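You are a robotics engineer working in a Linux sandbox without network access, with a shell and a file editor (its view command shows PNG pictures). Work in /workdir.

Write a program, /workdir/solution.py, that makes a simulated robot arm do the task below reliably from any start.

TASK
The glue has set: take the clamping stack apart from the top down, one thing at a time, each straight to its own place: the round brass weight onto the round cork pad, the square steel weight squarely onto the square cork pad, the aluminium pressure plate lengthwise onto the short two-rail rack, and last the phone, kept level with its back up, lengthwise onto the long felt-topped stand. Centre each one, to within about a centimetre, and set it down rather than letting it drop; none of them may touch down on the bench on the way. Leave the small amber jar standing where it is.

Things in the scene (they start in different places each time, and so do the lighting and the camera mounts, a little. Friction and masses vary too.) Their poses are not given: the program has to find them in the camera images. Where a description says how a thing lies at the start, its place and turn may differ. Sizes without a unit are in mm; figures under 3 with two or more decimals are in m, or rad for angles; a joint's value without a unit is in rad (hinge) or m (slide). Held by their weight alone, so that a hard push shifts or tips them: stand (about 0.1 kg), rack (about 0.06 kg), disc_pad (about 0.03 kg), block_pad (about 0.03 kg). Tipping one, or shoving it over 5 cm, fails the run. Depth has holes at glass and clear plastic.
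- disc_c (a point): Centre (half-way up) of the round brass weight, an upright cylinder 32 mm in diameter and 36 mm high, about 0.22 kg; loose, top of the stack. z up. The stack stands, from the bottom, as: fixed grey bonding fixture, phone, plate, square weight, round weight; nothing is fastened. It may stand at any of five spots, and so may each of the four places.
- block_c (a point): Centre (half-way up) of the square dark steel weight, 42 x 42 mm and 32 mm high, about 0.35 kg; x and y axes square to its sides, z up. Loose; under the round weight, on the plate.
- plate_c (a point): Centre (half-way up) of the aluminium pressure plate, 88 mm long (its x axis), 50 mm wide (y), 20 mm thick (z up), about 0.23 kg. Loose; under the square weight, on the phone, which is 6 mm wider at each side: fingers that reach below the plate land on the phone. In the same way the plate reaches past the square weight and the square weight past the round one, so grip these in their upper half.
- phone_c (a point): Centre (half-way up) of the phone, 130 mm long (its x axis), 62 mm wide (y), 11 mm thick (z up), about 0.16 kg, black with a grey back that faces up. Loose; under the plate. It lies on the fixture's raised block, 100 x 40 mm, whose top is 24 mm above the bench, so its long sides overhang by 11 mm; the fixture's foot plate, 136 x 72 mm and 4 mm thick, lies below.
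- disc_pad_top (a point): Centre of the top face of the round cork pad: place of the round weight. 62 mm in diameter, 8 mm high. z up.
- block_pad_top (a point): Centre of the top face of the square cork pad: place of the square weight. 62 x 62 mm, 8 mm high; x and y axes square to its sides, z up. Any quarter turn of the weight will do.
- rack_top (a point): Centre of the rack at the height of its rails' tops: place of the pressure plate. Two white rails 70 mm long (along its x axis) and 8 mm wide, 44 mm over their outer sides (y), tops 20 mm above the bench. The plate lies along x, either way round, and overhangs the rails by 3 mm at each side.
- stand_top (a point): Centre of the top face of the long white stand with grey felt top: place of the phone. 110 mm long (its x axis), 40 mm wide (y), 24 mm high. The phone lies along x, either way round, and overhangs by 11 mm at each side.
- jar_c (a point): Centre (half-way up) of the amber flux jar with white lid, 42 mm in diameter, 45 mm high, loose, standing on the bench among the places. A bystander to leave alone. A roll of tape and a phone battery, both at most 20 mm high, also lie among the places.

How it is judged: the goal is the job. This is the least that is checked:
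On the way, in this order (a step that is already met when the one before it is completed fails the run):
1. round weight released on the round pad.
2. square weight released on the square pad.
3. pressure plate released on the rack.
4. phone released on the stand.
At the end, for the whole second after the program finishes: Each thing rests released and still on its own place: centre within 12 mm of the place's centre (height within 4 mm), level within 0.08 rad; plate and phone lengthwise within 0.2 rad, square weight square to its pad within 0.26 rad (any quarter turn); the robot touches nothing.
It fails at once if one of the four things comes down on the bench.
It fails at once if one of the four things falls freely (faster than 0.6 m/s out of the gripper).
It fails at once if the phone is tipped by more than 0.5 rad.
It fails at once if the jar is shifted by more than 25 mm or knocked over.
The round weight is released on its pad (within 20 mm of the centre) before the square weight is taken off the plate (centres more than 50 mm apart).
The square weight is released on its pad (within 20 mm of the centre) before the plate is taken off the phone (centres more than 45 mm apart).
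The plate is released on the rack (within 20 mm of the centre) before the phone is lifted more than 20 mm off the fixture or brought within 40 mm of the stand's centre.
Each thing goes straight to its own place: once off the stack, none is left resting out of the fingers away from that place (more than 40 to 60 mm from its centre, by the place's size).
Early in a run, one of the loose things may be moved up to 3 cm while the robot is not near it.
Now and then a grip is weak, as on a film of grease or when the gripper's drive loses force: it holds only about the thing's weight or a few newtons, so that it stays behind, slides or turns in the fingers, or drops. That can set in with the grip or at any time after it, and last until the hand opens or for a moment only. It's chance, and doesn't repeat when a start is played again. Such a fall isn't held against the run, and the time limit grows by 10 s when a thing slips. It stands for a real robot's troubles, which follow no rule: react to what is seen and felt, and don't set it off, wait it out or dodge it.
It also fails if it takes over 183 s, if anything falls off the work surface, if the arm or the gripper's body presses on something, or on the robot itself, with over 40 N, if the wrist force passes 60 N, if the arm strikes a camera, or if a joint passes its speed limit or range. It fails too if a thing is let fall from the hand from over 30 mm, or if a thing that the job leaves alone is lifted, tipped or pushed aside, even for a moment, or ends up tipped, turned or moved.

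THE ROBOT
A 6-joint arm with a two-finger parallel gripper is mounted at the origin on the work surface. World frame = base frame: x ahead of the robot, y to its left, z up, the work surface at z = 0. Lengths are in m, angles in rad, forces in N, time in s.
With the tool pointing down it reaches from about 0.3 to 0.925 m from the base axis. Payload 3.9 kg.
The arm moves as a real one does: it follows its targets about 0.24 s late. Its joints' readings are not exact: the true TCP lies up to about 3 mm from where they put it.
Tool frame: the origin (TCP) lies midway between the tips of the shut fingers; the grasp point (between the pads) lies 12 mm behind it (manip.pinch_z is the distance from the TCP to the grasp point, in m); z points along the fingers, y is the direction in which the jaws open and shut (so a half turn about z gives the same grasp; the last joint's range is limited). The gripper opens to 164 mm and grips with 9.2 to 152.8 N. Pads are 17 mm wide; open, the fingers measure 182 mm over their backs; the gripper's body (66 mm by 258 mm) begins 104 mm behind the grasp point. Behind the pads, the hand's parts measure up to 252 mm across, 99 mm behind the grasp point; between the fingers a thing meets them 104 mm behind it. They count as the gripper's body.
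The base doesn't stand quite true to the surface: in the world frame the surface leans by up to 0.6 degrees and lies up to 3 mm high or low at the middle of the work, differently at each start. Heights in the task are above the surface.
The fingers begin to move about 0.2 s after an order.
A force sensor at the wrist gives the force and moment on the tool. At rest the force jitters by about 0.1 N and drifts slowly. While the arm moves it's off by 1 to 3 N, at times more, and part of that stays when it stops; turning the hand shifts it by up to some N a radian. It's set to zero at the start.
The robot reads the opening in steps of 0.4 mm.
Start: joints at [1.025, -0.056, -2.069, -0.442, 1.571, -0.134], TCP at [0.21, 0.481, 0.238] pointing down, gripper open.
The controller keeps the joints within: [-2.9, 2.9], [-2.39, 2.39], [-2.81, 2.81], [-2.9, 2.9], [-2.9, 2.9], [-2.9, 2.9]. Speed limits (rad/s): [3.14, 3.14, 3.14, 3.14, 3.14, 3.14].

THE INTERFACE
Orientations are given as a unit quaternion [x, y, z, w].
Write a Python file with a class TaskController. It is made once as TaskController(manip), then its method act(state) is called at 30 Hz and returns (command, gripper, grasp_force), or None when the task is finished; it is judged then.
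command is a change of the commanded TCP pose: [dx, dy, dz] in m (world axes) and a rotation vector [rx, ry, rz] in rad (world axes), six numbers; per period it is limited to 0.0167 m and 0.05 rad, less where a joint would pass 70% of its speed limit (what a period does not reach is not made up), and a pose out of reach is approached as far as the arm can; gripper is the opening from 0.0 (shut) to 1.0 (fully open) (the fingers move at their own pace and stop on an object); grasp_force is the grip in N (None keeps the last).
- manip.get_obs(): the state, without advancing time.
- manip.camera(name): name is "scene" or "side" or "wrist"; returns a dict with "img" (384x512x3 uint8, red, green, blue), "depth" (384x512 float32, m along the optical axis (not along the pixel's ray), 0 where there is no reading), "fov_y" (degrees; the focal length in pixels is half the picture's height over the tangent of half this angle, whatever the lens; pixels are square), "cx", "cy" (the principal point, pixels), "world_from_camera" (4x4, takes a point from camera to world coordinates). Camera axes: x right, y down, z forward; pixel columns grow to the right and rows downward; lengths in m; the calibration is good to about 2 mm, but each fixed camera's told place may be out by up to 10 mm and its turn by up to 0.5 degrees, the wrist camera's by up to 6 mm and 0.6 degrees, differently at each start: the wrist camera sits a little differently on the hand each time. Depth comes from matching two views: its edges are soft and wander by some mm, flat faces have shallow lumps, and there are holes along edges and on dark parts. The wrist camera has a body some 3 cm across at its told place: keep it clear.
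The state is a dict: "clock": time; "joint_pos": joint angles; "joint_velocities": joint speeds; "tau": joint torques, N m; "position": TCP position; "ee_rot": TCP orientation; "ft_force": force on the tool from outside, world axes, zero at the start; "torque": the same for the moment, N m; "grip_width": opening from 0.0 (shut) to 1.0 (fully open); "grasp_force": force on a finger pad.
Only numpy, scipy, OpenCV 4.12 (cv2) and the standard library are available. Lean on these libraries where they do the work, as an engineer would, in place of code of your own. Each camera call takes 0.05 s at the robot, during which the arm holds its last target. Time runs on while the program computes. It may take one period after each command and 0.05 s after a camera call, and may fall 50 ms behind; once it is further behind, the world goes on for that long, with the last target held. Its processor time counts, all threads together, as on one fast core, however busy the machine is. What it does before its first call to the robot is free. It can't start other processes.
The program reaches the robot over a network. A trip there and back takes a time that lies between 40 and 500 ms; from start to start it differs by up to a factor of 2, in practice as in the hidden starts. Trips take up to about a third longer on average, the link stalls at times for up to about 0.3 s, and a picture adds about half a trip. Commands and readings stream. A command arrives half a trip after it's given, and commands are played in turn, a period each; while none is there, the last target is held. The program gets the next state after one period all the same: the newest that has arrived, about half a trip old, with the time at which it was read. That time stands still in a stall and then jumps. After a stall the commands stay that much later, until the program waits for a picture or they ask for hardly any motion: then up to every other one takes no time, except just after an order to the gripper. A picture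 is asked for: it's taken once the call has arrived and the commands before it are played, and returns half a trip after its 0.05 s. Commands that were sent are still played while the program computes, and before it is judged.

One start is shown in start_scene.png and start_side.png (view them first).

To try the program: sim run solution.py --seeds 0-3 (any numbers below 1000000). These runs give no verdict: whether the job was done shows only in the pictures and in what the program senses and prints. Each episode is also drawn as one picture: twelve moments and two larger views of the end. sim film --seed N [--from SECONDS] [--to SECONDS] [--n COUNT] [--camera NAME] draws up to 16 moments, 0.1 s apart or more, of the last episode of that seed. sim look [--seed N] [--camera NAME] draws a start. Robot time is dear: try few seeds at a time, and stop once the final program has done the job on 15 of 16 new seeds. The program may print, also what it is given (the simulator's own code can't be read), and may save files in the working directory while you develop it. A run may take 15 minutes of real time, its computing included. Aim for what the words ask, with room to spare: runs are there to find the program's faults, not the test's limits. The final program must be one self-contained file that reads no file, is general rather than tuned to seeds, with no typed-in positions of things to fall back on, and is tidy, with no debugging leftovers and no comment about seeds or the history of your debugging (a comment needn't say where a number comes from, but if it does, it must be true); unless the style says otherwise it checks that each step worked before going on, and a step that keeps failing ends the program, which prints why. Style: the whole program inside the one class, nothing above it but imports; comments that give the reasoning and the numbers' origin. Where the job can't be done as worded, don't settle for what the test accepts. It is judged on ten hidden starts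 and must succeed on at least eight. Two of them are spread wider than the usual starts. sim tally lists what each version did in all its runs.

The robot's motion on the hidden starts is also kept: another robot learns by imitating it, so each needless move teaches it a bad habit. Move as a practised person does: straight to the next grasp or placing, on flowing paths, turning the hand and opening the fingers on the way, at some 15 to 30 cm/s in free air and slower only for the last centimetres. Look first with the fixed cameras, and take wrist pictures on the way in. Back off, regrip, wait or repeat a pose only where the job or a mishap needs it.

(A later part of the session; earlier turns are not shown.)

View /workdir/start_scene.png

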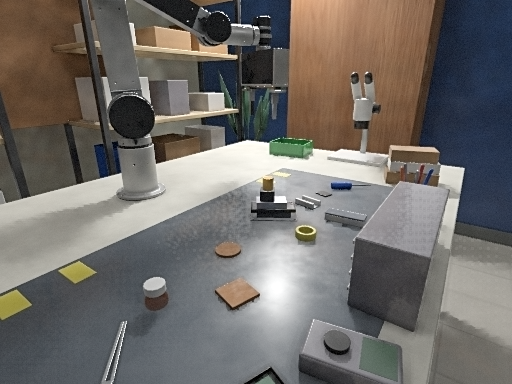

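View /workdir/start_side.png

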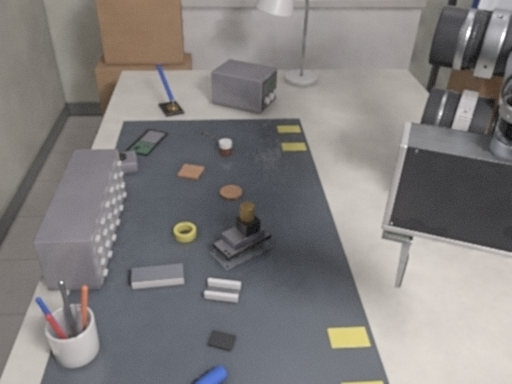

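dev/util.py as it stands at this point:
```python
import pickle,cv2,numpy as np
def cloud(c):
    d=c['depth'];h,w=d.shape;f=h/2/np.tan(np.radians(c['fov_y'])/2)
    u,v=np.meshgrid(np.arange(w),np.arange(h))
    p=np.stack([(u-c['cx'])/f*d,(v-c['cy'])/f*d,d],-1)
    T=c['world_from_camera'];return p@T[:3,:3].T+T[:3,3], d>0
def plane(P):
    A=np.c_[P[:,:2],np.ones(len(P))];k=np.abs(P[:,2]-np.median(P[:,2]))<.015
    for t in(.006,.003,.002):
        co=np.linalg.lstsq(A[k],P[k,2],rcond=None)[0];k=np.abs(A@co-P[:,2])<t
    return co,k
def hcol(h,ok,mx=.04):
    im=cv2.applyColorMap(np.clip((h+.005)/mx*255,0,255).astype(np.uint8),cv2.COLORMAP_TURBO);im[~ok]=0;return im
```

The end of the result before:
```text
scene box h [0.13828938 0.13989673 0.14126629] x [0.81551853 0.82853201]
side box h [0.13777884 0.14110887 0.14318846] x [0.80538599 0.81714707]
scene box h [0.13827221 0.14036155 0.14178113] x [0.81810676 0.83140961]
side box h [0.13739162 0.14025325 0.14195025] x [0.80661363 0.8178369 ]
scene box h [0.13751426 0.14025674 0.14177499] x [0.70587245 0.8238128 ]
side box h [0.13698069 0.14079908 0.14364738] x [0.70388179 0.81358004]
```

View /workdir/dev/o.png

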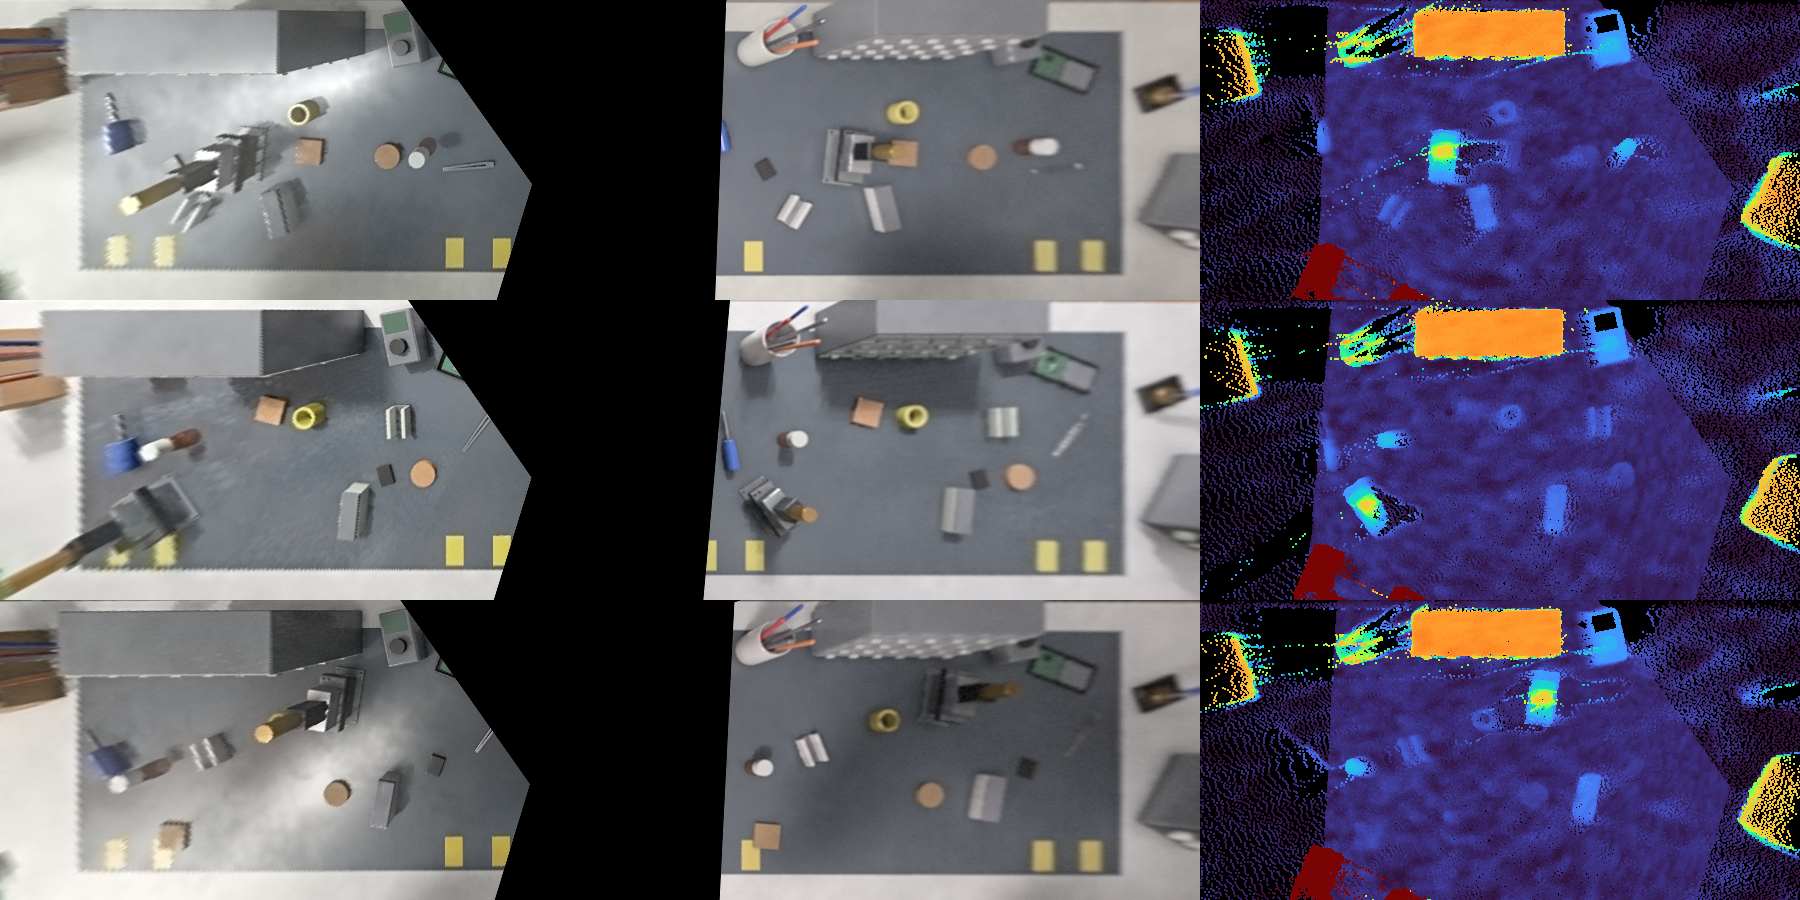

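```bash
cd /workdir; cat > solution.py <<'E'
from types import SimpleNamespace

import cv2
import numpy as np
from scipy.ndimage import maximum_filter
from scipy.spatial.transform import Rotation


class TaskController:
    """Takes the clamping stack apart and sets each part on its own place.

    The fixed cameras say roughly where everything is. Each grasp and each set-down is then aimed
    from one wrist picture taken on the way in, by matching the known outline of a top face to the
    depth image. Every part goes round the same loop: look at it; if it is not on its place, pick
    it up and set it there. The look after a set-down is thus the check of that step, and a part
    that slipped is simply fetched from where it lies.

    Poses are 4x4 matrices in the world frame, with the origin at a thing's centre. Units: m, rad,
    N, s. The job is a generator that yields one command per period.
    """

    # Sizes (x, y, z) from the task sheet.
    SIZE = {
        "round weight": (0.032, 0.032, 0.036),
        "square weight": (0.042, 0.042, 0.032),
        "plate": (0.088, 0.050, 0.020),
        "phone": (0.130, 0.062, 0.011),
        "round pad": (0.062, 0.062, 0.008),
        "square pad": (0.062, 0.062, 0.008),
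        "rack": (0.070, 0.044, 0.020),
        "stand": (0.110, 0.040, 0.024),
    }
    PLACE = {"round weight": "round pad", "square weight": "square pad", "plate": "rack", "phone": "stand"}
    # Height of each part's underside in the stack: the fixture's 24 mm plus the parts below.
    STACKED_AT = {"round weight": 0.087, "square weight": 0.055, "plate": 0.035, "phone": 0.024}
    WEIGHT = {"round weight": 2.2, "square weight": 3.4, "plate": 2.3, "phone": 1.6}
    # How far the fingertips reach past a part's centre. They stay 6 to 10 mm above the wider part
    # below; the phone overhangs its support, so there the middle of the pads meets its edge.
    BITE = {"round weight": 0.008, "square weight": 0.007, "plate": 0.004, "phone": 0.0115}
    RAIL_WIDTH = 0.008
    JAR_HEIGHT = 0.045

    PERIOD = 1 / 30
    FULL_OPENING = 0.164
    PAD_HALF_WIDTH = 0.0085
    FINGER_GAP = 0.011  # at each side of a part: several times the error of a wrist measurement
    CARRY_GRIP = 25.0
    # Rigid contact builds up at about 45 N/mm (measured on the bench), too fast to answer over
    # the link. A light grip caps the force at touchdown: the pads slide on the part instead.
    LANDING_GRIP = 10.0
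    SPEED = 0.27
    ACCELERATION = 0.9
    TURN_RATE = 1.2  # the interface allows 1.5 rad/s
    LOOK_SPEED = 0.08  # a picture interrupts the commands, so the hand eases off before one
    LOOK_LAG = 0.03  # how far the arm, 0.24 s late, then still trails its target
    TRIES = 5

    def __init__(self, manip):
        self.manip = manip
        self.state = None
        self.hand = None  # commanded TCP pose
        self.speed = 0.0  # commanded speed at the end of the last move
        self.opening = self.FULL_OPENING
        self.grip = self.CARRY_GRIP
        self.pose = {}  # latest estimate of each part and place
        self.seen = set()  # what the wrist camera has measured so far
        self.stack = None  # position of the stack's foot on the bench
        self.stack_height = 0.0
        self.furniture = None  # points on the tall things around the work
        self.mount = None  # wrist camera in the tool frame, as told
        self.mount_shift = None  # and the correction to its place
        self.view = None  # latest wrist picture
        self.job = self.run()

    def act(self, state):
        self.state = state
        try:
            command = next(self.job, None)
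        except RuntimeError as reason:
            print(f"Giving up: {reason}")
            return None
        if command is None:
            return None
        return command, self.opening / self.FULL_OPENING, self.grip

    # ------------------------------------------------------------------ the job

    def run(self):
        self.hand = self.measured_hand()
        self.survey()
        parts = list(self.PLACE)
        sighted = False
        for part, following in zip(parts, parts[1:] + [None]):
            if not sighted:
                yield from self.locate(part)
            for _ in range(self.TRIES):
                in_hand = yield from self.pick(part)
                if in_hand is not None and (yield from self.deliver(part, in_hand)):
                    self.stack_height = self.STACKED_AT[part]
                    sighted = yield from self.inspect(part, following)
                else:
                    sighted = False
                    yield from self.search(part)
                if self.is_placed(part):
                    break
                print(f"The {part} is not on the {self.PLACE[part]} yet.")
            else:
                raise RuntimeError(f"the {part} is not on its place after {self.TRIES} tries")
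            self.stack_height = self.STACKED_AT[part]
        yield from self.hold(0.3)
        print("All four parts are on their places.")

    def locate(self, part):
        """Head for a part on the stack and measure it on the way in."""
        self.opening = self.SIZE[part][1] + 2 * self.FINGER_GAP
        goal = self.hover(part)
        yield from self.look(self.vantage([part], goal)[0])
        if not self.measure(part):
            yield from self.search(part)

    def pick(self, part):
        """Grasp a part. Returns its pose in the tool frame, or None if the grasp did not take."""
        self.note_surroundings(part)
        grasp, width = self.choose_grasp(part)
        self.opening = width + 2 * self.FINGER_GAP
        above = self.at_height(grasp, max(self.top_of(part) + 0.035, self.hand[2, 3] - 0.04))
        yield from self.move([above, grasp], gentle_end=True)
        # The fingers start 0.2 s after the order, by when the lagging arm has arrived.
        self.opening, self.grip = 0.0, self.CARRY_GRIP
        gripped = lambda: self.state["grasp_force"] > 0.6 * self.CARRY_GRIP
        yield from self.hold(2.0, until=gripped)
        if not gripped() or abs(self.width() - width) > 0.005:
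            print(f"No firm grip on the {part}: {self.width() * 1000:.0f} mm, {self.state['grasp_force']:.0f} N.")
            yield from self.release(width)
            return None
        return np.linalg.inv(self.hand) @ self.pose[part]

    def deliver(self, part, in_hand):
        """Carry the held part to its place and set it down. Returns whether that was done."""
        place, width = self.PLACE[part], self.width()
        lost = lambda: self.width() < width - 0.006
        target = self.choose_landing(part, in_hand, self.hand)[0]
        for rise in (0.0, 0.04, 0.08):
            goal = self.at_height(target, self.safe_height(target, (part, in_hand)) + rise)
            station = self.vantage([place], goal, (part, in_hand), rise)[0]
            yield from self.look(station, (part, in_hand), lost)
            held = None if lost() else self.measure_held(part, in_hand)
            if held is None:
                return (yield from self.give_up_grip(part, in_hand, width))
            in_hand = held
            found = self.measure_place(place, 0.05 + rise)
            target = self.choose_landing(part, in_hand, self.hand)[0]
            if found:
                break
        else:
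            raise RuntimeError(f"cannot find the {place}")

        self.grip = self.LANDING_GRIP
        above = self.at_height(target, self.safe_height(target, (part, in_hand)))
        yield from self.move([above, self.raised(target, -0.0003)], gentle_end=True, stop=lost)
        yield from self.touch_down(part, target, lost)
        if lost():
            return (yield from self.give_up_grip(part, in_hand, width))
        self.pose[part] = target @ in_hand
        yield from self.release(width)
        return True

    def touch_down(self, part, target, lost):
        """Wait for the place to take the part's weight, creeping lower if it does not."""
        carrying = self.state["ft_force"][2]
        landed = lambda: lost() or self.state["ft_force"][2] > carrying + self.WEIGHT[part] + 1.5
        yield from self.hold(0.9, until=lambda: landed() or self.measured_hand()[2, 3] < target[2, 3] + 0.0006)
        # 4 mm is well beyond the measuring error and still leaves the fingertips clear of a pad.
        while not landed() and self.hand[2, 3] > target[2, 3] - 0.004:
            yield self.step(self.raised(self.hand, -0.004 * self.PERIOD))
        yield from self.hold(0.6, until=landed)

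    def release(self, width):
        self.opening = width + 2 * self.FINGER_GAP
        is_open = lambda: self.width() > width + 0.002
        yield from self.hold(2.5, until=is_open)
        if not is_open():
            raise RuntimeError("the gripper does not open")

    def give_up_grip(self, part, in_hand, width):
        """The part has left the fingers: note where, and open them clear of it."""
        print(f"The {part} slipped out of the fingers.")
        self.pose[part] = self.measured_hand() @ in_hand
        yield from self.release(width)
        return False

    def inspect(self, part, following):
        """Leave a part just set down and measure it in passing. If one picture can show the next
        part as well, it serves for both; returns whether it did."""
        wanted, goal = [part], self.hover(following or part, self.hand)
        if following:
            station, detour = self.vantage([part, following], goal)
            if detour < 0.04:
                wanted.append(following)
        if len(wanted) == 1:
            station = self.vantage(wanted, goal)[0]
        yield from self.look(station, opening=following and self.SIZE[following][1] + 2 * self.FINGER_GAP)
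        if not self.measure(part, 0.02):
            yield from self.search(part)
            return False
        return following in wanted and self.is_placed(part) and self.measure(following)

    def search(self, part):
        raise RuntimeError(f"cannot find the {part}")
        yield

    def is_placed(self, part):
        """Whether a part lies on its place, within some two thirds of the task's tolerances."""
        offset = np.linalg.inv(self.resting_pose(part)) @ self.pose[part]
        symmetry = self.symmetry(part)
        twist = (self.yaw(offset) + symmetry / 2) % symmetry - symmetry / 2
        return (np.hypot(*offset[:2, 3]) < 0.008 and abs(offset[2, 3]) < 0.004 and offset[2, 2] > np.cos(0.07)
                and (part == "round weight" or abs(twist) < 0.14))

    # ------------------------------------------------------------------ planning

    def resting_pose(self, part):
        place = self.PLACE[part]
        return self.pose[place] @ self.frame((0, 0, (self.SIZE[place][2] + self.SIZE[part][2]) / 2))

    def hover(self, part, hand=None):
        """Hand pose a little above a part, pointing down and turned ready to grasp it."""
        centre = self.pose[part][:3, 3]
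        radial = np.arctan2(centre[1], centre[0])
        wanted = radial if hand is None else (radial + self.near_angle(self.yaw(hand), radial, 2 * np.pi)) / 2
        yaw = wanted if part == "round weight" else self.near_angle(self.yaw(self.pose[part]), wanted, self.symmetry(part))
        hover = self.frame((centre[0], centre[1], self.top_of(part) + 0.035), yaw) @ self.frame(roll=np.pi)
        return self.at_height(hover, max(hover[2, 3], self.safe_height(hover)))

    def choose_grasp(self, part):
        """The grasp that needs the least turning of the hand and is clear of things both here and
        at the place. A lean about the jaw axis keeps the wide gripper body off tall neighbours."""
        pose, best = self.pose[part], None
        width = self.SIZE[part][1]
        if part == "round weight":
            turns = self.yaw(self.hand) - self.yaw(pose) + np.arange(0, 2 * np.pi, np.pi / 8)
        else:
            turns = np.arange(0, 2 * np.pi, self.symmetry(part))
        options = []
        for turn in turns:
            for lean in (0.0, 0.25, -0.25):
                grasp = pose @ self.frame(yaw=turn, pitch=lean, roll=np.pi) @ self.frame((0, 0, self.BITE[part]))
                options.append((self.awkwardness(grasp, self.hand), grasp))
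        for cost, grasp in sorted(options, key=lambda option: option[0]):
            if best and cost >= best[0]:
                break
            cost += self.collision(grasp, width, self.view.obstacles)
            cost += self.choose_landing(part, np.linalg.inv(grasp) @ pose, grasp)[1]
            if not best or cost < best[0]:
                best = cost, grasp
        return best[1], width

    def choose_landing(self, part, in_hand, start):
        """The handiest of the equivalent hand poses that rest the part on its place, and its cost."""
        rest, from_part = self.resting_pose(part), np.linalg.inv(in_hand)
        turns = np.arange(0, 2 * np.pi, self.symmetry(part))
        if part == "round weight":
            turns = turns + self.yaw(start) - self.yaw(rest @ from_part)
        hands = [rest @ self.frame(yaw=turn) @ from_part for turn in turns]
        best = None
        for cost, hand in sorted(((self.awkwardness(hand, start), hand) for hand in hands), key=lambda option: option[0]):
            if best and cost >= best[1]:
                break
            cost += self.collision(hand, self.SIZE[part][1], self.furniture)
            if not best or cost < best[1]:
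                best = hand, cost
        return best

    def awkwardness(self, hand, start):
        """Cost in rad: the turn from `start`, the lean, and the last joint's way from mid-range."""
        radial = np.arctan2(hand[1, 3], hand[0, 3])
        twist = abs(self.near_angle(self.yaw(hand), radial, 2 * np.pi) - radial)
        lean = np.arccos(np.clip(-hand[2, 2], -1, 1))
        return self.turn_between(start, hand) + 2 * lean + 0.3 * twist + 10 * max(twist - 2.0, 0) + 30 * max(lean - 0.9, 0)

    def collision(self, hand, width, points):
        """Cost of the points that lie in the open fingers, the gripper's body or the wrist."""
        x, y, z = np.abs((points - hand[:3, 3]) @ hand[:3, :3] * [1, 1, 0]).T + [[0], [0], [1]] * ((points - hand[:3, 3]) @ hand[:3, 2])
        inner = width / 2 + self.FINGER_GAP
        fingers = (x < 0.011) & (y > inner - 0.002) & (y < inner + 0.012) & (z < 0.001) & (z > -0.11)
        # Sizes from the task sheet with 10 mm to spare; the wrist's box takes in the camera.
        body = (x < 0.043) & (y < 0.139) & (z < -0.101)
        wrist = (x < 0.11) & (y < 0.07) & (z < -0.19)
        return 5 * min(max(np.count_nonzero(fingers | body | wrist) - 2, 0) / 10, 3)

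    def safe_height(self, hand, load=None):
        """TCP height at which the hand and its load clear the jar, and the stack if the straight
        way from the present pose to `hand` passes near it."""
        start, way = self.hand[:2, 3], hand[:2, 3] - self.hand[:2, 3]
        along = np.clip((self.stack[:2] - start) @ way / (way @ way + 1e-9), 0, 1)
        near_stack = np.linalg.norm(start + along * way - self.stack[:2]) < 0.13
        floor = max(self.JAR_HEIGHT + 0.022, (self.stack_height + 0.015) * near_stack)
        hanging = 0.0
        if load:
            part = hand @ load[1]
            hanging = max(hand[2, 3] - part[2, 3] + np.abs(part[2, :3]) @ self.SIZE[load[0]] / 2, 0.0)
        return self.stack[2] + floor + hanging

    def vantage(self, names, goal, load=None, margin=0.0):
        """Where on the way to `goal` to take a picture that shows the named top faces past the
        gripper and its load. Returns that hand pose and the detour it costs."""
        start = self.at_height(self.hand, max(self.hand[2, 3], self.safe_height(goal, load)))[:3, 3]
        end = goal[:3, 3]
        anchor = self.pose[names[-1]][:3, 3]
        steps = np.arange(-0.12, 0.121, 0.015)
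        spots = np.stack(np.meshgrid(anchor[0] + steps, anchor[1] + steps, end[2] + np.arange(0, 0.091, 0.015)), -1).reshape(-1, 3)
        way = spots - start
        length = np.linalg.norm(way, axis=1)
        taken_at = spots - way * (np.minimum(self.LOOK_LAG, 0.5 * length) / (length + 1e-9))[:, None]
        shortfall = np.zeros(len(spots))
        for name in names:
            # Over half of an outline fixes both directions; a part to be grasped should show whole.
            slack = margin + (0.006 if name in self.seen else 0.015)
            needed = 0.6 if load else 0.85
            shortfall += np.maximum(needed - self.visible_share(name, slack, taken_at, goal[:3, :3], load), 0)
        detour = length + np.linalg.norm(end - spots, axis=1) - np.linalg.norm(end - start) + 2 * shortfall
        # Near pictures are more exact, but leave some 4 cm to correct the aim in.
        best = np.argmin(detour + 0.1 * np.abs(np.linalg.norm(spots - anchor, axis=1) - 0.09))
        station = goal.copy()
        station[:3, 3] = spots[best]
        return station, detour[best]

    def visible_share(self, name, slack, positions, rotation, load):
        """Share of a top face's outline that the wrist camera sees from each of many TCP positions."""
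        angles = np.linspace(0, 2 * np.pi, 20, endpoint=False)
        ring = np.c_[np.cos(angles), np.sin(angles)]
        if not name.startswith("round"):
            ring /= np.abs(ring).max(axis=1, keepdims=True)
        size = np.array(self.SIZE[name])
        outline = self.apply(self.pose[name], np.c_[ring * (size[:2] / 2 + slack), np.full(len(ring), size[2] / 2)])
        eye = self.mount[:3, 3] + (0 if self.mount_shift is None else self.mount_shift)
        rays = (outline @ rotation)[None] - (positions @ rotation)[:, None] - eye
        u, v, w = np.moveaxis(rays @ self.mount[:3, :3], -1, 0)
        visible = (np.abs(u) < 0.64 * w) & (np.abs(v) < 0.49 * w)  # the lens's field, less a border

        def crossing(z):
            scale = (z - eye[2]) / rays[..., 2]
            return eye[0] + scale * rays[..., 0], np.abs(eye[1] + scale * rays[..., 1])

        visible &= crossing(-0.116)[0] > 0.031
        jaw = (self.SIZE[load[0]][1] if load else self.opening) / 2
        x, y = crossing(0.0)
        visible &= (x > 0.012) | (y < jaw - 0.004) | (y > jaw + 0.025)
        if load:
            centre, extent = load[1][:3, 3], np.abs(load[1][:3, :3]) @ self.SIZE[load[0]] / 2
            for z in (centre[2] - extent[2], centre[2] + extent[2]):
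                x, y = crossing(z)
                visible &= (x > centre[0] + extent[0] + 0.004) | (y > extent[1] + 0.004)
        return visible.mean(axis=1)

    # ------------------------------------------------------------------ motion

    def look(self, station, load=None, stop=None, opening=None):
        """Rise clear, travel to `station` and take a wrist picture without waiting for the arm."""
        height = self.safe_height(station, load)
        route = [station]
        if self.hand[2, 3] < height - 0.002:
            route.insert(0, self.at_height(self.hand, max(height, self.hand[2, 3] + 0.03)))
        self.opening = max(self.opening, opening or 0)  if not load else 0.0
        yield from self.move(route, end_speed=self.LOOK_SPEED, stop=stop)
        if not (stop and stop()):
            self.wrist_picture()

    def move(self, route, end_speed=0.0, gentle_end=False, stop=None):
        """Follow straight legs through the poses of `route`, with rounded corners and limited
        acceleration. The hand turns during the longest sideways leg, so lifts and landings are straight."""
        start = self.hand
        corners = [start[:3, 3]] + [pose[:3, 3] for pose in route]
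        legs = np.diff(corners, axis=0)
        lengths = np.linalg.norm(legs, axis=1) + 1e-9
        knots, blend = [corners[0]], np.linspace(0, 1, 20)[:, None]
        for i in range(1, len(corners) - 1):
            before = corners[i] - legs[i - 1] * min(0.06 / lengths[i - 1], 0.9 if lengths[i - 1] < lengths[i] and i == 1 and legs[0][2] <= 0 else 0.6)
            after = corners[i] + legs[i] * min(0.06 / lengths[i], 0.45)
            knots.extend((1 - blend) ** 2 * before + 2 * blend * (1 - blend) * corners[i] + blend ** 2 * after)
        knots = np.array(knots + [corners[-1]])
        reached = np.r_[0, np.cumsum(np.linalg.norm(np.diff(knots, axis=0), axis=1) + 1e-9)]
        s = np.linspace(0, reached[-1], 200)
        points = np.stack([np.interp(s, reached, knots[:, k]) for k in range(3)], axis=1)

        turn = Rotation.from_matrix(route[-1][:3, :3] @ start[:3, :3].T).as_rotvec()
        leg = np.argmax(np.linalg.norm(legs[:, :2], axis=1))
        first, last = np.r_[0, np.cumsum(lengths)][leg:leg + 2] / lengths.sum()
        phase = np.clip((s / s[-1] - 0.8 * first) / (last - 0.8 * first + 1e-9), 0, 1)
        turned = phase * phase * (3 - 2 * phase)

        # Turning counts as distance, so that one speed limit covers both.
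        path = np.c_[points, turned * np.linalg.norm(turn) * self.SPEED / self.TURN_RATE]
        ds = np.linalg.norm(np.diff(path, axis=0), axis=1) + 1e-9
        heading = np.diff(path, axis=0) / ds[:, None]
        bend = np.linalg.norm(np.diff(heading, axis=0), axis=1) / ds[1:]
        bend = np.convolve(bend, np.ones(7) / 7, "same")
        speed = np.r_[self.speed, np.minimum(self.SPEED, np.sqrt(1.5 * self.ACCELERATION / (bend + 1e-9))), end_speed]
        if gentle_end:
            speed = np.minimum(speed, 0.025 + 4.0 * (s[-1] - s))
        for i in range(len(ds)):
            speed[i + 1] = min(speed[i + 1], np.sqrt(speed[i] ** 2 + 2 * self.ACCELERATION * ds[i]))
        for i in reversed(range(len(ds))):
            speed[i] = min(speed[i], np.sqrt(speed[i + 1] ** 2 + 2 * self.ACCELERATION * ds[i]))
        times = np.r_[0, np.cumsum(2 * ds / (speed[1:] + speed[:-1] + 1e-9))]

        self.speed = 0.0
        for t in np.linspace(0, times[-1], int(np.ceil(times[-1] / self.PERIOD)) + 1)[1:]:
            if stop and stop():
                return
            pose = self.frame([np.interp(t, times, points[:, k]) for k in range(3)])
            pose[:3, :3] = Rotation.from_rotvec(np.interp(t, times, turned) * turn).as_matrix() @ start[:3, :3]
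            yield self.step(pose)
        self.speed = end_speed

    def step(self, pose):
        command = np.r_[pose[:3, 3] - self.hand[:3, 3], Rotation.from_matrix(pose[:3, :3] @ self.hand[:3, :3].T).as_rotvec()]
        self.hand = pose
        return command

    def hold(self, seconds, until=lambda: False):
        self.speed = 0.0
        for _ in range(round(seconds / self.PERIOD)):
            if until():
                return
            yield np.zeros(6)

    def measured_hand(self, state=None):
        state = state or self.state
        hand = self.frame(state["position"])
        hand[:3, :3] = Rotation.from_quat(state["ee_rot"]).as_matrix()
        return hand

    def width(self):
        return self.state["grip_width"] * self.FULL_OPENING

    # ------------------------------------------------------------------ fixed cameras

    def survey(self):
        """Find the stack, the four places and the tall furniture with the two fixed cameras."""
        views = [self.picture(name) for name in ("side", "scene")]
        # The wrist camera's told place in the tool frame, until its first picture gives it.
        self.mount = self.frame((0.0835, 0.005, -0.234), yaw=np.pi / 2, roll=-0.235)
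        cell, centre, half = 0.003, np.array([0.55, 0.0]), (0.32, 0.51)  # the bench within reach in front
        taken = []

        def best_match(name, height):
            scores = []
            for view in views:
                face = self.on_bench(view, centre, height)
                above, colour = self.sample(view, face, half, cell)
                on, off = self.coarse_evidence(name, above, colour)
                angles = np.arange(0, self.symmetry(name), np.pi / 24)[:1 if name.startswith("round") else None]
                score = self.match(on, off, name, self.SIZE[name], cell, angles)
                xy = self.apply(face, self.grid(score.shape[1:], cell))[..., :2]
                for spot in taken:
                    score[:, np.linalg.norm(xy - spot, axis=-1) < 0.07] = -1
                scores.append(score)
            # The cameras disagree by up to 2 cm, so each may put its peak anywhere that near.
            total = sum(maximum_filter(score.max(axis=0).clip(0), 9) for score in scores)
            row, column = np.unravel_index(np.argmax(total), total.shape)
            near = np.linalg.norm(xy - xy[row, column], axis=-1) < 0.02
            scores = np.array(scores) * near
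            camera, angle, row, column = np.unravel_index(np.argmax(scores), scores.shape)
            position = np.r_[xy[row, column], height - self.SIZE[name][2] / 2]
            return scores.max() / np.prod(self.SIZE[name][:2]), self.frame(position, angles[angle])

        top = next(iter(self.PLACE))
        self.stack_height = self.STACKED_AT[top] + self.SIZE[top][2]
        for name in (top, "square pad", "round pad", "stand", "rack"):
            quality, self.pose[name] = best_match(name, self.stack_height if name == top else self.SIZE[name][2])
            self.dbg(name, quality, self.pose[name])
            if quality < 0.1:
                raise RuntimeError(f"the fixed cameras do not show the {name}")
            taken.append(self.pose[name][:2, 3])
        self.stack = np.r_[taken[0], 0.0]
        for part, height in self.STACKED_AT.items():
            self.pose[part] = self.frame(self.stack + [0, 0, height + self.SIZE[part][2] / 2], np.arctan2(*self.stack[1::-1]))

        points = np.vstack([np.c_[view.points[:, :2], view.heights] for view in views])
        points = points[(points[:, 2] > 0.06) & (points[:, 2] < 0.2) & (np.abs(points[:, :2] - centre) < np.add(half, 0.05)).all(axis=1)
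                        & (np.linalg.norm(points[:, :2] - self.stack[:2], axis=1) > 0.08)]
        # Stray points between a near and a far surface come singly; real ones crowd a 2 cm cube.
        _, cube, counts = np.unique(np.floor(points / 0.02) @ [1e4, 1e2, 1], return_inverse=True, return_counts=True)
        self.furniture = points[counts[cube] >= 5]

    @staticmethod
    def coarse_evidence(name, above, colour):
        """Cells that do and do not look like the named top face to a fixed camera. Its depth has
        lumps of about 4 mm, so colour has to help; cells hidden by something higher count for neither."""
        red, green, blue = np.moveaxis(colour.astype(np.float32), -1, 0)
        light = red + green + blue + 1
        warmth, redness = (red - blue) / light, (red - green) / (np.abs(red - blue) + 1)
        if name == "round weight":
            return (warmth > 0.1) & ~(np.abs(above) > 0.015), above < -0.04
        if name.endswith("pad"):
            on = (warmth > 0.08) & (redness > 0.4) & (np.abs(above) < 0.012)
        elif name == "rack":
            mat = cv2.medianBlur((light / 3.1).astype(np.uint8), 61)
            on = (np.abs(warmth) < 0.07) & (light / 3.1 > 1.2 * mat) & (above > -0.013) & (above < 0.008)
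        else:
            on = (np.abs(warmth) < 0.07) & (np.abs(above) < 0.008)
        return on, ~on & (above < 0.012)

    # ------------------------------------------------------------------ wrist camera

    def wrist_picture(self):
        shot = self.manip.camera("wrist")
        if self.mount_shift is None:
            self.calibrate(shot)
        hand = shot["world_from_camera"] @ np.linalg.inv(self.mount)
        self.view = self.picture(shot, hand[:3, :3] @ self.mount_shift)
        self.view.hand = hand
        self.speed = min(self.speed, self.LOOK_SPEED)

    def calibrate(self, shot):
        """Find the error in the wrist camera's told place from where it sees the gripper itself."""
        points = self.apply(self.mount, self.unproject(shot))
        x, y, z = np.moveaxis(points, -1, 0)
        valid = shot["depth"] > 0
        fingers = [valid & (side * y > 0) & (np.abs(y) < self.width() / 2 + 0.02) & (np.abs(x) < 0.025)
                   & (z > -0.045) & (z < 0.015) for side in (1, -1)]
        pads = [finger & (z > -0.04) & (z < -0.012) for finger in fingers]
        shift_y = -np.mean([np.percentile(y[pads[0]], 20), np.percentile(y[pads[1]], 80)])
        shift_x = 0.0082 - np.percentile(x[pads[0] | pads[1]], 85)
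        # The body's light rim meets its dark side 130.7 mm behind the TCP (found by touching the
        # bench). The fingertips' soft depth edge, some 5 mm short of it, guards against a false rim.
        middle = slice(200, 312)
        level = np.nanmedian(np.where(valid, z, np.nan)[230:330, middle], axis=1)
        fall = np.diff(shot["img"][230:330, middle].mean(axis=(1, 2)))
        row = np.argmin(np.where(np.abs(level[:-1] + 0.1307) < 0.012, fall, np.inf))
        by_rim = -0.1307 - np.nanmean(level[row:row + 2])
        by_tips = -0.005 - np.percentile(z[fingers[0] | fingers[1]], 90)
        self.mount_shift = np.array([shift_x, shift_y, by_rim if abs(by_rim - by_tips) < 0.005 else by_tips])
        self.dbg('calib', self.mount_shift * 1000, by_rim * 1000, by_tips * 1000)

    def measure(self, name, reach=0.05):
        """Update the pose of a level thing near where it is expected. Returns whether it was found."""
        fit = self.fit_level(name, self.pose[name], reach)
        if fit.good:
            self.pose[name] = fit.pose
            self.seen.add(name)
        return fit.good

    def fit_level(self, name, guess, reach):
        size = self.SIZE[name]
        supports = [0.0] if name not in self.PLACE else [self.STACKED_AT[name], self.SIZE[self.PLACE[name]][2]]
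        support = min(supports, key=lambda height: abs(guess[2, 3] - self.stack[2] - size[2] / 2 - height))
        face = self.on_bench(self.view, guess[:2, 3], support + size[2], self.yaw(guess))
        return self.fit(name, size, face, reach, self.symmetry(name) / 2)

    def measure_place(self, place, reach):
        """Measure a place. From afar the two cork pads can be taken for each other, so a pad seen
        for the first time is tried against both outlines."""
        if place.endswith("pad") and not {"round pad", "square pad"} & self.seen:
            other = "square pad" if place == "round pad" else "round pad"
            own, rival = (self.fit_level(name, self.pose[place], reach) for name in (place, other))
            if rival.good and rival.score > own.score + 1e-4:
                self.pose[place], self.pose[other] = self.pose[other], rival.pose
                self.seen.add(other)
                return False
        return self.measure(place, reach)

    def measure_held(self, part, in_hand):
        """The held part's pose in the tool frame, or None if it is gone. Between the pads it can
        only have slid, or turned about the jaw axis."""
        size, hand = self.SIZE[part], self.view.hand
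        face = in_hand @ self.frame((0, 0, size[2] / 2))
        points = self.apply(np.linalg.inv(hand), self.view.points)
        points = points[(np.abs(points[:, 1]) < size[1] / 2 - 0.004) & (points[:, 2] > -0.07)
                        & (np.linalg.norm(points[:, ::2] - face[::2, 3], axis=1) < size[0] / 2 + 0.015)][:, ::2] - face[::2, 3]
        # The top face is the line, seen along the jaw axis, that the most points lie on.
        angles = np.arctan2(face[0, 2], face[2, 2]) + np.arange(-0.6, 0.61, 0.04)
        normals = np.c_[np.sin(angles), np.cos(angles)]
        levels = np.arange(-0.025, 0.012, 0.0005)
        votes = np.array([np.convolve(np.histogram(points @ normal, levels)[0], np.ones(3), "same") for normal in normals])
        angle, level = np.unravel_index(np.argmax(votes), votes.shape)
        points = points[np.abs(points @ normals[angle] - levels[level] - 0.00025) < 0.0012]
        if len(points) < 20:
            return None
        along = np.linalg.svd(points - points.mean(axis=0), full_matrices=False)[2][0]
        pitch = self.near_angle(np.arctan2(-along[1], along[0]), angles[15], np.pi) - angles[15]
        if abs(pitch) * size[0] / 2 < 0.0015:  # within the depth's lumps
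            pitch = 0.0
        face[:3, :3] = self.frame(pitch=pitch)[:3, :3] @ face[:3, :3]
        face[:3, 3] += face[:3, 2] * np.median(points @ face[::2, 2])
        fit = self.fit(part, size, hand @ face, 0.02, 0.0)
        held = face @ self.frame((0, 0, -size[2] / 2))
        if fit.good:
            held = np.linalg.inv(hand) @ fit.pose
        held[1, 3] = 0.0
        self.dbg('held', (held[:3, 3] - in_hand[:3, 3]) * 1000, pitch, len(points))
        return held

    def note_surroundings(self, part):
        """Get from the latest picture what else helps: the bench's height, the part's place if it
        shows, the turn of the parts below, and the obstacles to the grasp."""
        view, place = self.view, self.PLACE[part]
        self.stack[2] = view.bench @ [*self.stack[:2], 1]
        if place not in self.seen and self.visible_share(place, 0.015, view.hand[None, :3, 3], view.hand[:3, :3], None)[0] > 0.9:
            self.measure_place(place, 0.05)
        parts = list(self.PLACE)
        for below in parts[parts.index(part) + 1:][:1]:
            if below not in self.seen:
                self.measure(below, 0.04)
        inside = np.abs(self.apply(np.linalg.inv(self.pose[part]), view.points)) < np.array(self.SIZE[part]) / 2 + 0.006
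        others = (view.heights > 0.005) & ~inside.all(axis=1) & (self.apply(np.linalg.inv(view.hand), view.points)[:, 2] > 0.02)
        view.obstacles = np.vstack([view.points[others], self.furniture])

    def fit(self, name, size, face, reach, swing):
        """Place an outline on the points of the latest picture that lie in the plane of `face`,
        within `reach` and `swing` of it: first on a coarse grid, then on a fine one."""
        tolerance = 0.007 if name == "rack" else 0.004  # blur lowers the narrow rails
        swing = 0.0 if name.startswith("round") else swing
        for cell, reach, swing, pitch in ((0.003, reach, swing, 0.09), (0.001, 0.006, min(swing, 0.1), 0.025)):
            half = np.hypot(*size[:2]) / 2 + 0.01 + reach
            above = self.sample(self.view, face, (half, half), cell)[0]
            on, off = np.abs(above) < tolerance, above < -tolerance
            angles = np.arange(-round(swing / pitch), round(swing / pitch) + 1) * pitch
            score = self.match(on, off, name, size, cell, angles)
            # Holes along the edges leave a plateau of equal scores: take its middle. Its width
            # tells how well the visible part of the outline fixes the pose.
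            peak = np.unravel_index(np.argmax(score), score.shape)
            offsets = self.grid(score.shape[1:], cell)[..., :2]
            weight = np.exp((score - score.max()) / 2e-5) * (np.linalg.norm(offsets - offsets[peak[1:]], axis=-1) < 0.03)
            weight /= weight.sum()
            shift = np.tensordot(weight.sum(axis=0), offsets, 2)
            if cell > 0.002:
                spread = np.sqrt((weight.sum(axis=0) * ((offsets - shift) ** 2).sum(axis=-1)).sum())
            angle = weight.sum(axis=(1, 2)) @ angles if cell < 0.002 else angles[peak[0]]
            face = face @ self.frame((*shift, 0), angle)
        distance = self.outline_distance(name, size, self.grid(on.shape, cell)[..., :2] - shift, angle)
        inside, ring = distance < -0.0015, (distance > 0.003) & (distance < 0.009)
        hits = on[inside].mean()
        misses = (np.count_nonzero(off & inside) + np.count_nonzero(on & ring)) / np.count_nonzero(inside)
        good = hits > 0.2 and misses < 0.2 * hits and spread < 0.005
        self.dbg('fit', name, good, np.round([hits, misses, spread * 1000, np.median(above[on & inside]) * 1000], 2), face)
        return SimpleNamespace(pose=face @ self.frame((0, 0, -size[2] / 2)), good=good, score=score.max())

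    # ------------------------------------------------------------------ image tools

    def picture(self, shot, shift=0.0):
        """A camera's picture with its pose, a thinned point cloud and the bench plane it sees."""
        if isinstance(shot, str):
            shot = self.manip.camera(shot)
        camera = shot["world_from_camera"].copy()
        camera[:3, 3] += shift
        points = self.apply(camera, self.unproject(shot, 2)[shot["depth"][::2, ::2] > 0])
        near = points[(np.abs(points[:, 2]) < 0.03) & (np.hypot(points[:, 0] - 0.55, points[:, 1]) < 0.5)][::3]
        terms, bench = np.c_[near[:, :2], np.ones(len(near))], np.array([0, 0, np.median(near[:, 2])])
        for band in (0.01, 0.005, 0.003):
            flat = np.abs(terms @ bench - near[:, 2]) < band
            bench = np.linalg.lstsq(terms[flat], near[flat, 2], rcond=None)[0]
        return SimpleNamespace(shot=shot, camera=camera, bench=bench, points=points,
                               heights=points[:, 2] - points[:, :2] @ bench[:2] - bench[2])

    @staticmethod
    def focal_length(shot):
        return shot["depth"].shape[0] / 2 / np.tan(np.radians(shot["fov_y"]) / 2)

    def unproject(self, shot, stride=1):
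        rows, columns = np.ogrid[:shot["depth"].shape[0]:stride, :shot["depth"].shape[1]:stride]
        depth, focal = shot["depth"][::stride, ::stride], self.focal_length(shot)
        return np.dstack([(columns - shot["cx"]) / focal * depth, (rows - shot["cy"]) / focal * depth, depth])

    def on_bench(self, view, xy, height, yaw=0.0):
        """A frame parallel to the bench as this view sees it, `height` above it."""
        tilt = self.frame((*xy, view.bench @ [*xy, 1] + height), pitch=-view.bench[0], roll=view.bench[1])
        return tilt @ self.frame(yaw=yaw)

    def sample(self, view, face, half, cell):
        """For each cell of a grid in the plane of `face`: how far above the plane the camera's ray
        through it ends (NaN if unknown), and the colour there."""
        shot = view.shot
        shape = [2 * round(extent / cell) + 1 for extent in half]
        cells = self.apply(np.linalg.inv(view.camera) @ face, self.grid(shape, cell)).astype(np.float32)
        pixels = (cells[..., :2] / cells[..., 2:] * self.focal_length(shot) + [shot["cx"], shot["cy"]]).astype(np.float32)
        depth = cv2.remap(shot["depth"], pixels, None, cv2.INTER_NEAREST)
        above = (view.camera[:3, 3] - face[:3, 3]) @ face[:3, 2] * (1 - depth / cells[..., 2])
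        return np.where(depth > 0, above, np.nan), cv2.remap(shot["img"], pixels, None, cv2.INTER_LINEAR)

    def match(self, on, off, name, size, cell, angles):
        """Score in m^2 of an outline at each angle and position: the area of `on` cells inside it,
        less that of `off` cells inside it and of `on` cells in a ring around it."""
        evidence = np.dstack([on, off]).astype(np.float32)
        span = 2 * round((np.hypot(*size[:2]) / 2 + 0.01) / cell) + 1
        cells, scores = self.grid((span, span), cell)[..., :2], []
        for angle in angles:
            distance = self.outline_distance(name, size, cells, angle)
            inside = np.clip(0.5 - distance / cell, 0, 1)
            ring = (distance > 0.002) & (distance < 0.009)
            scores.append(cv2.matchTemplate(evidence, np.dstack([inside - ring, -inside]).astype(np.float32), cv2.TM_CCORR))
        return np.array(scores) * cell ** 2

    def outline_distance(self, name, size, xy, angle):
        """Signed distance of points from the outline of a top face turned by `angle`."""
        if name.startswith("round"):
            return np.hypot(xy[..., 0], xy[..., 1]) - size[0] / 2
        x = np.abs(xy[..., 0] * np.cos(angle) + xy[..., 1] * np.sin(angle))
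        y = np.abs(xy[..., 1] * np.cos(angle) - xy[..., 0] * np.sin(angle))
        if name == "rack":
            return np.maximum(x - size[0] / 2, np.abs(y - (size[1] - self.RAIL_WIDTH) / 2) - self.RAIL_WIDTH / 2)
        return np.maximum(x - size[0] / 2, y - size[1] / 2)

    # ------------------------------------------------------------------ geometry

    @staticmethod
    def symmetry(name):
        """The smallest turn that leaves a thing as it was; round things are tried in small steps."""
        return np.pi / 8 if name.startswith("round") else np.pi / 2 if name.startswith("square") else np.pi

    def top_of(self, part):
        return self.pose[part][2, 3] + np.abs(self.pose[part][2, :3]) @ self.SIZE[part] / 2

    @staticmethod
    def frame(position=(0, 0, 0), yaw=0.0, pitch=0.0, roll=0.0):
        pose = np.eye(4)
        pose[:3, :3] = Rotation.from_euler("ZYX", [yaw, pitch, roll]).as_matrix()
        pose[:3, 3] = position
        return pose

    @staticmethod
    def grid(shape, cell):
        x, y = np.meshgrid(*[(np.arange(count) - (count - 1) / 2) * cell for count in shape], indexing="ij")
        return np.dstack([x, y, np.zeros_like(x)])

    @staticmethod
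    def apply(pose, points):
        return points @ pose[:3, :3].T + pose[:3, 3]

    @staticmethod
    def at_height(pose, z):
        pose = pose.copy()
        pose[2, 3] = z
        return pose

    def raised(self, pose, dz):
        return self.at_height(pose, pose[2, 3] + dz)

    @staticmethod
    def yaw(pose):
        return np.arctan2(pose[1, 0], pose[0, 0])

    @staticmethod
    def near_angle(angle, wanted, period):
        return angle + period * np.round((wanted - angle) / period)

    @staticmethod
    def turn_between(a, b):
        return np.arccos(np.clip((np.trace(a[:3, :3].T @ b[:3, :3]) - 1) / 2, -1, 1))

    def dbg(self, *a):
        print(' ', round(self.state['clock'], 2), *[(np.round(x[:3, 3] * 1000, 1), round(float(self.yaw(x)), 3)) if getattr(x, 'shape', 0) == (4, 4) else np.round(x, 3) if isinstance(x, (float, np.ndarray)) else x for x in a])
E
cat > dev/t1.py <<'E'
import sys;sys.path.insert(0,'.')
from solution import *
from util import *
import time,glob
class M:
    def __init__(s,D):s.D=D
    def camera(s,n):return s.D[n]
ims=[]
for i in range(12):
    D=pickle.load(open('data/start%d.pkl'%i,'rb'));c=TaskController(M(D));c.state=D['st'];c.hand=c.measured_hand();q=[]
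    c.dbg=lambda n,a,*b:q.append(round(float(a),2))
    t=time.process_time();c.survey();print(i,q,round(time.process_time()-t,2),len(c.furniture),c.furniture[:,0].min())
    s=D['side'];im=s['img'][...,::-1].copy()
    for n in ['round weight','round pad','square pad','rack','stand']:
        z=np.array(c.SIZE[n])/2;a=np.linspace(0,6.283,20)
        o=np.c_[np.cos(a)*z[0],np.sin(a)*z[0],a*0+z[2]] if 'round' in n else z*[[1,1,1],[1,-1,1],[-1,-1,1],[-1,1,1]]
        p=c.apply(np.linalg.inv(s['world_from_camera'])@c.pose[n],o);uv=p[:,:2]/p[:,2:]*c.focal_length(s)+[s['cx'],s['cy']]
        cv2.polylines(im,[uv.round().astype(np.int32)],True,(0,0,255) if n=='rack' else (0,255,0))
    ims.append(im)
cv2.imwrite('dev/o.png',np.vstack([np.hstack(ims[r*4:r*4+4]) for r in range(3)]))
print(c.mount.round(4), (np.linalg.inv(c.hand)@D['wrist']['world_from_camera']).round(4))
E
OMP_NUM_THREADS=1 OPENBLAS_NUM_THREADS=1 python3 dev/t1.py
```

View /workdir/dev/o.png

```text
0 [0.56, 0.54, 0.68, 0.77, 0.27] 1.46 3452 0.7857853144603894
1 [0.57, 0.88, 0.72, 0.89, 0.22] 1.12 3126 0.7865282819435016
2 [0.5, 0.94, 0.71, 0.87, 0.14] 1.43 3237 0.8015273637311336
3 [0.48, 0.95, 0.73, 0.88, 0.26] 1.39 3639 0.793007677740212
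4 [0.44, 0.91, 0.71, 0.85, 0.23] 1.28 3237 0.7836316393382663
Traceback (most recent call last):
  File "/workdir/dev/t1.py", line 12, in <module>
    t=time.process_time();c.survey();print(i,q,round(time.process_time()-t,2),len(c.furniture),c.furniture[:,0].min())
                          ~~~~~~~~^^
  File "/workdir/solution.py", line 474, in survey
    raise RuntimeError(f"the fixed cameras do not show the {name}")
RuntimeError: the fixed cameras do not show the rack
```

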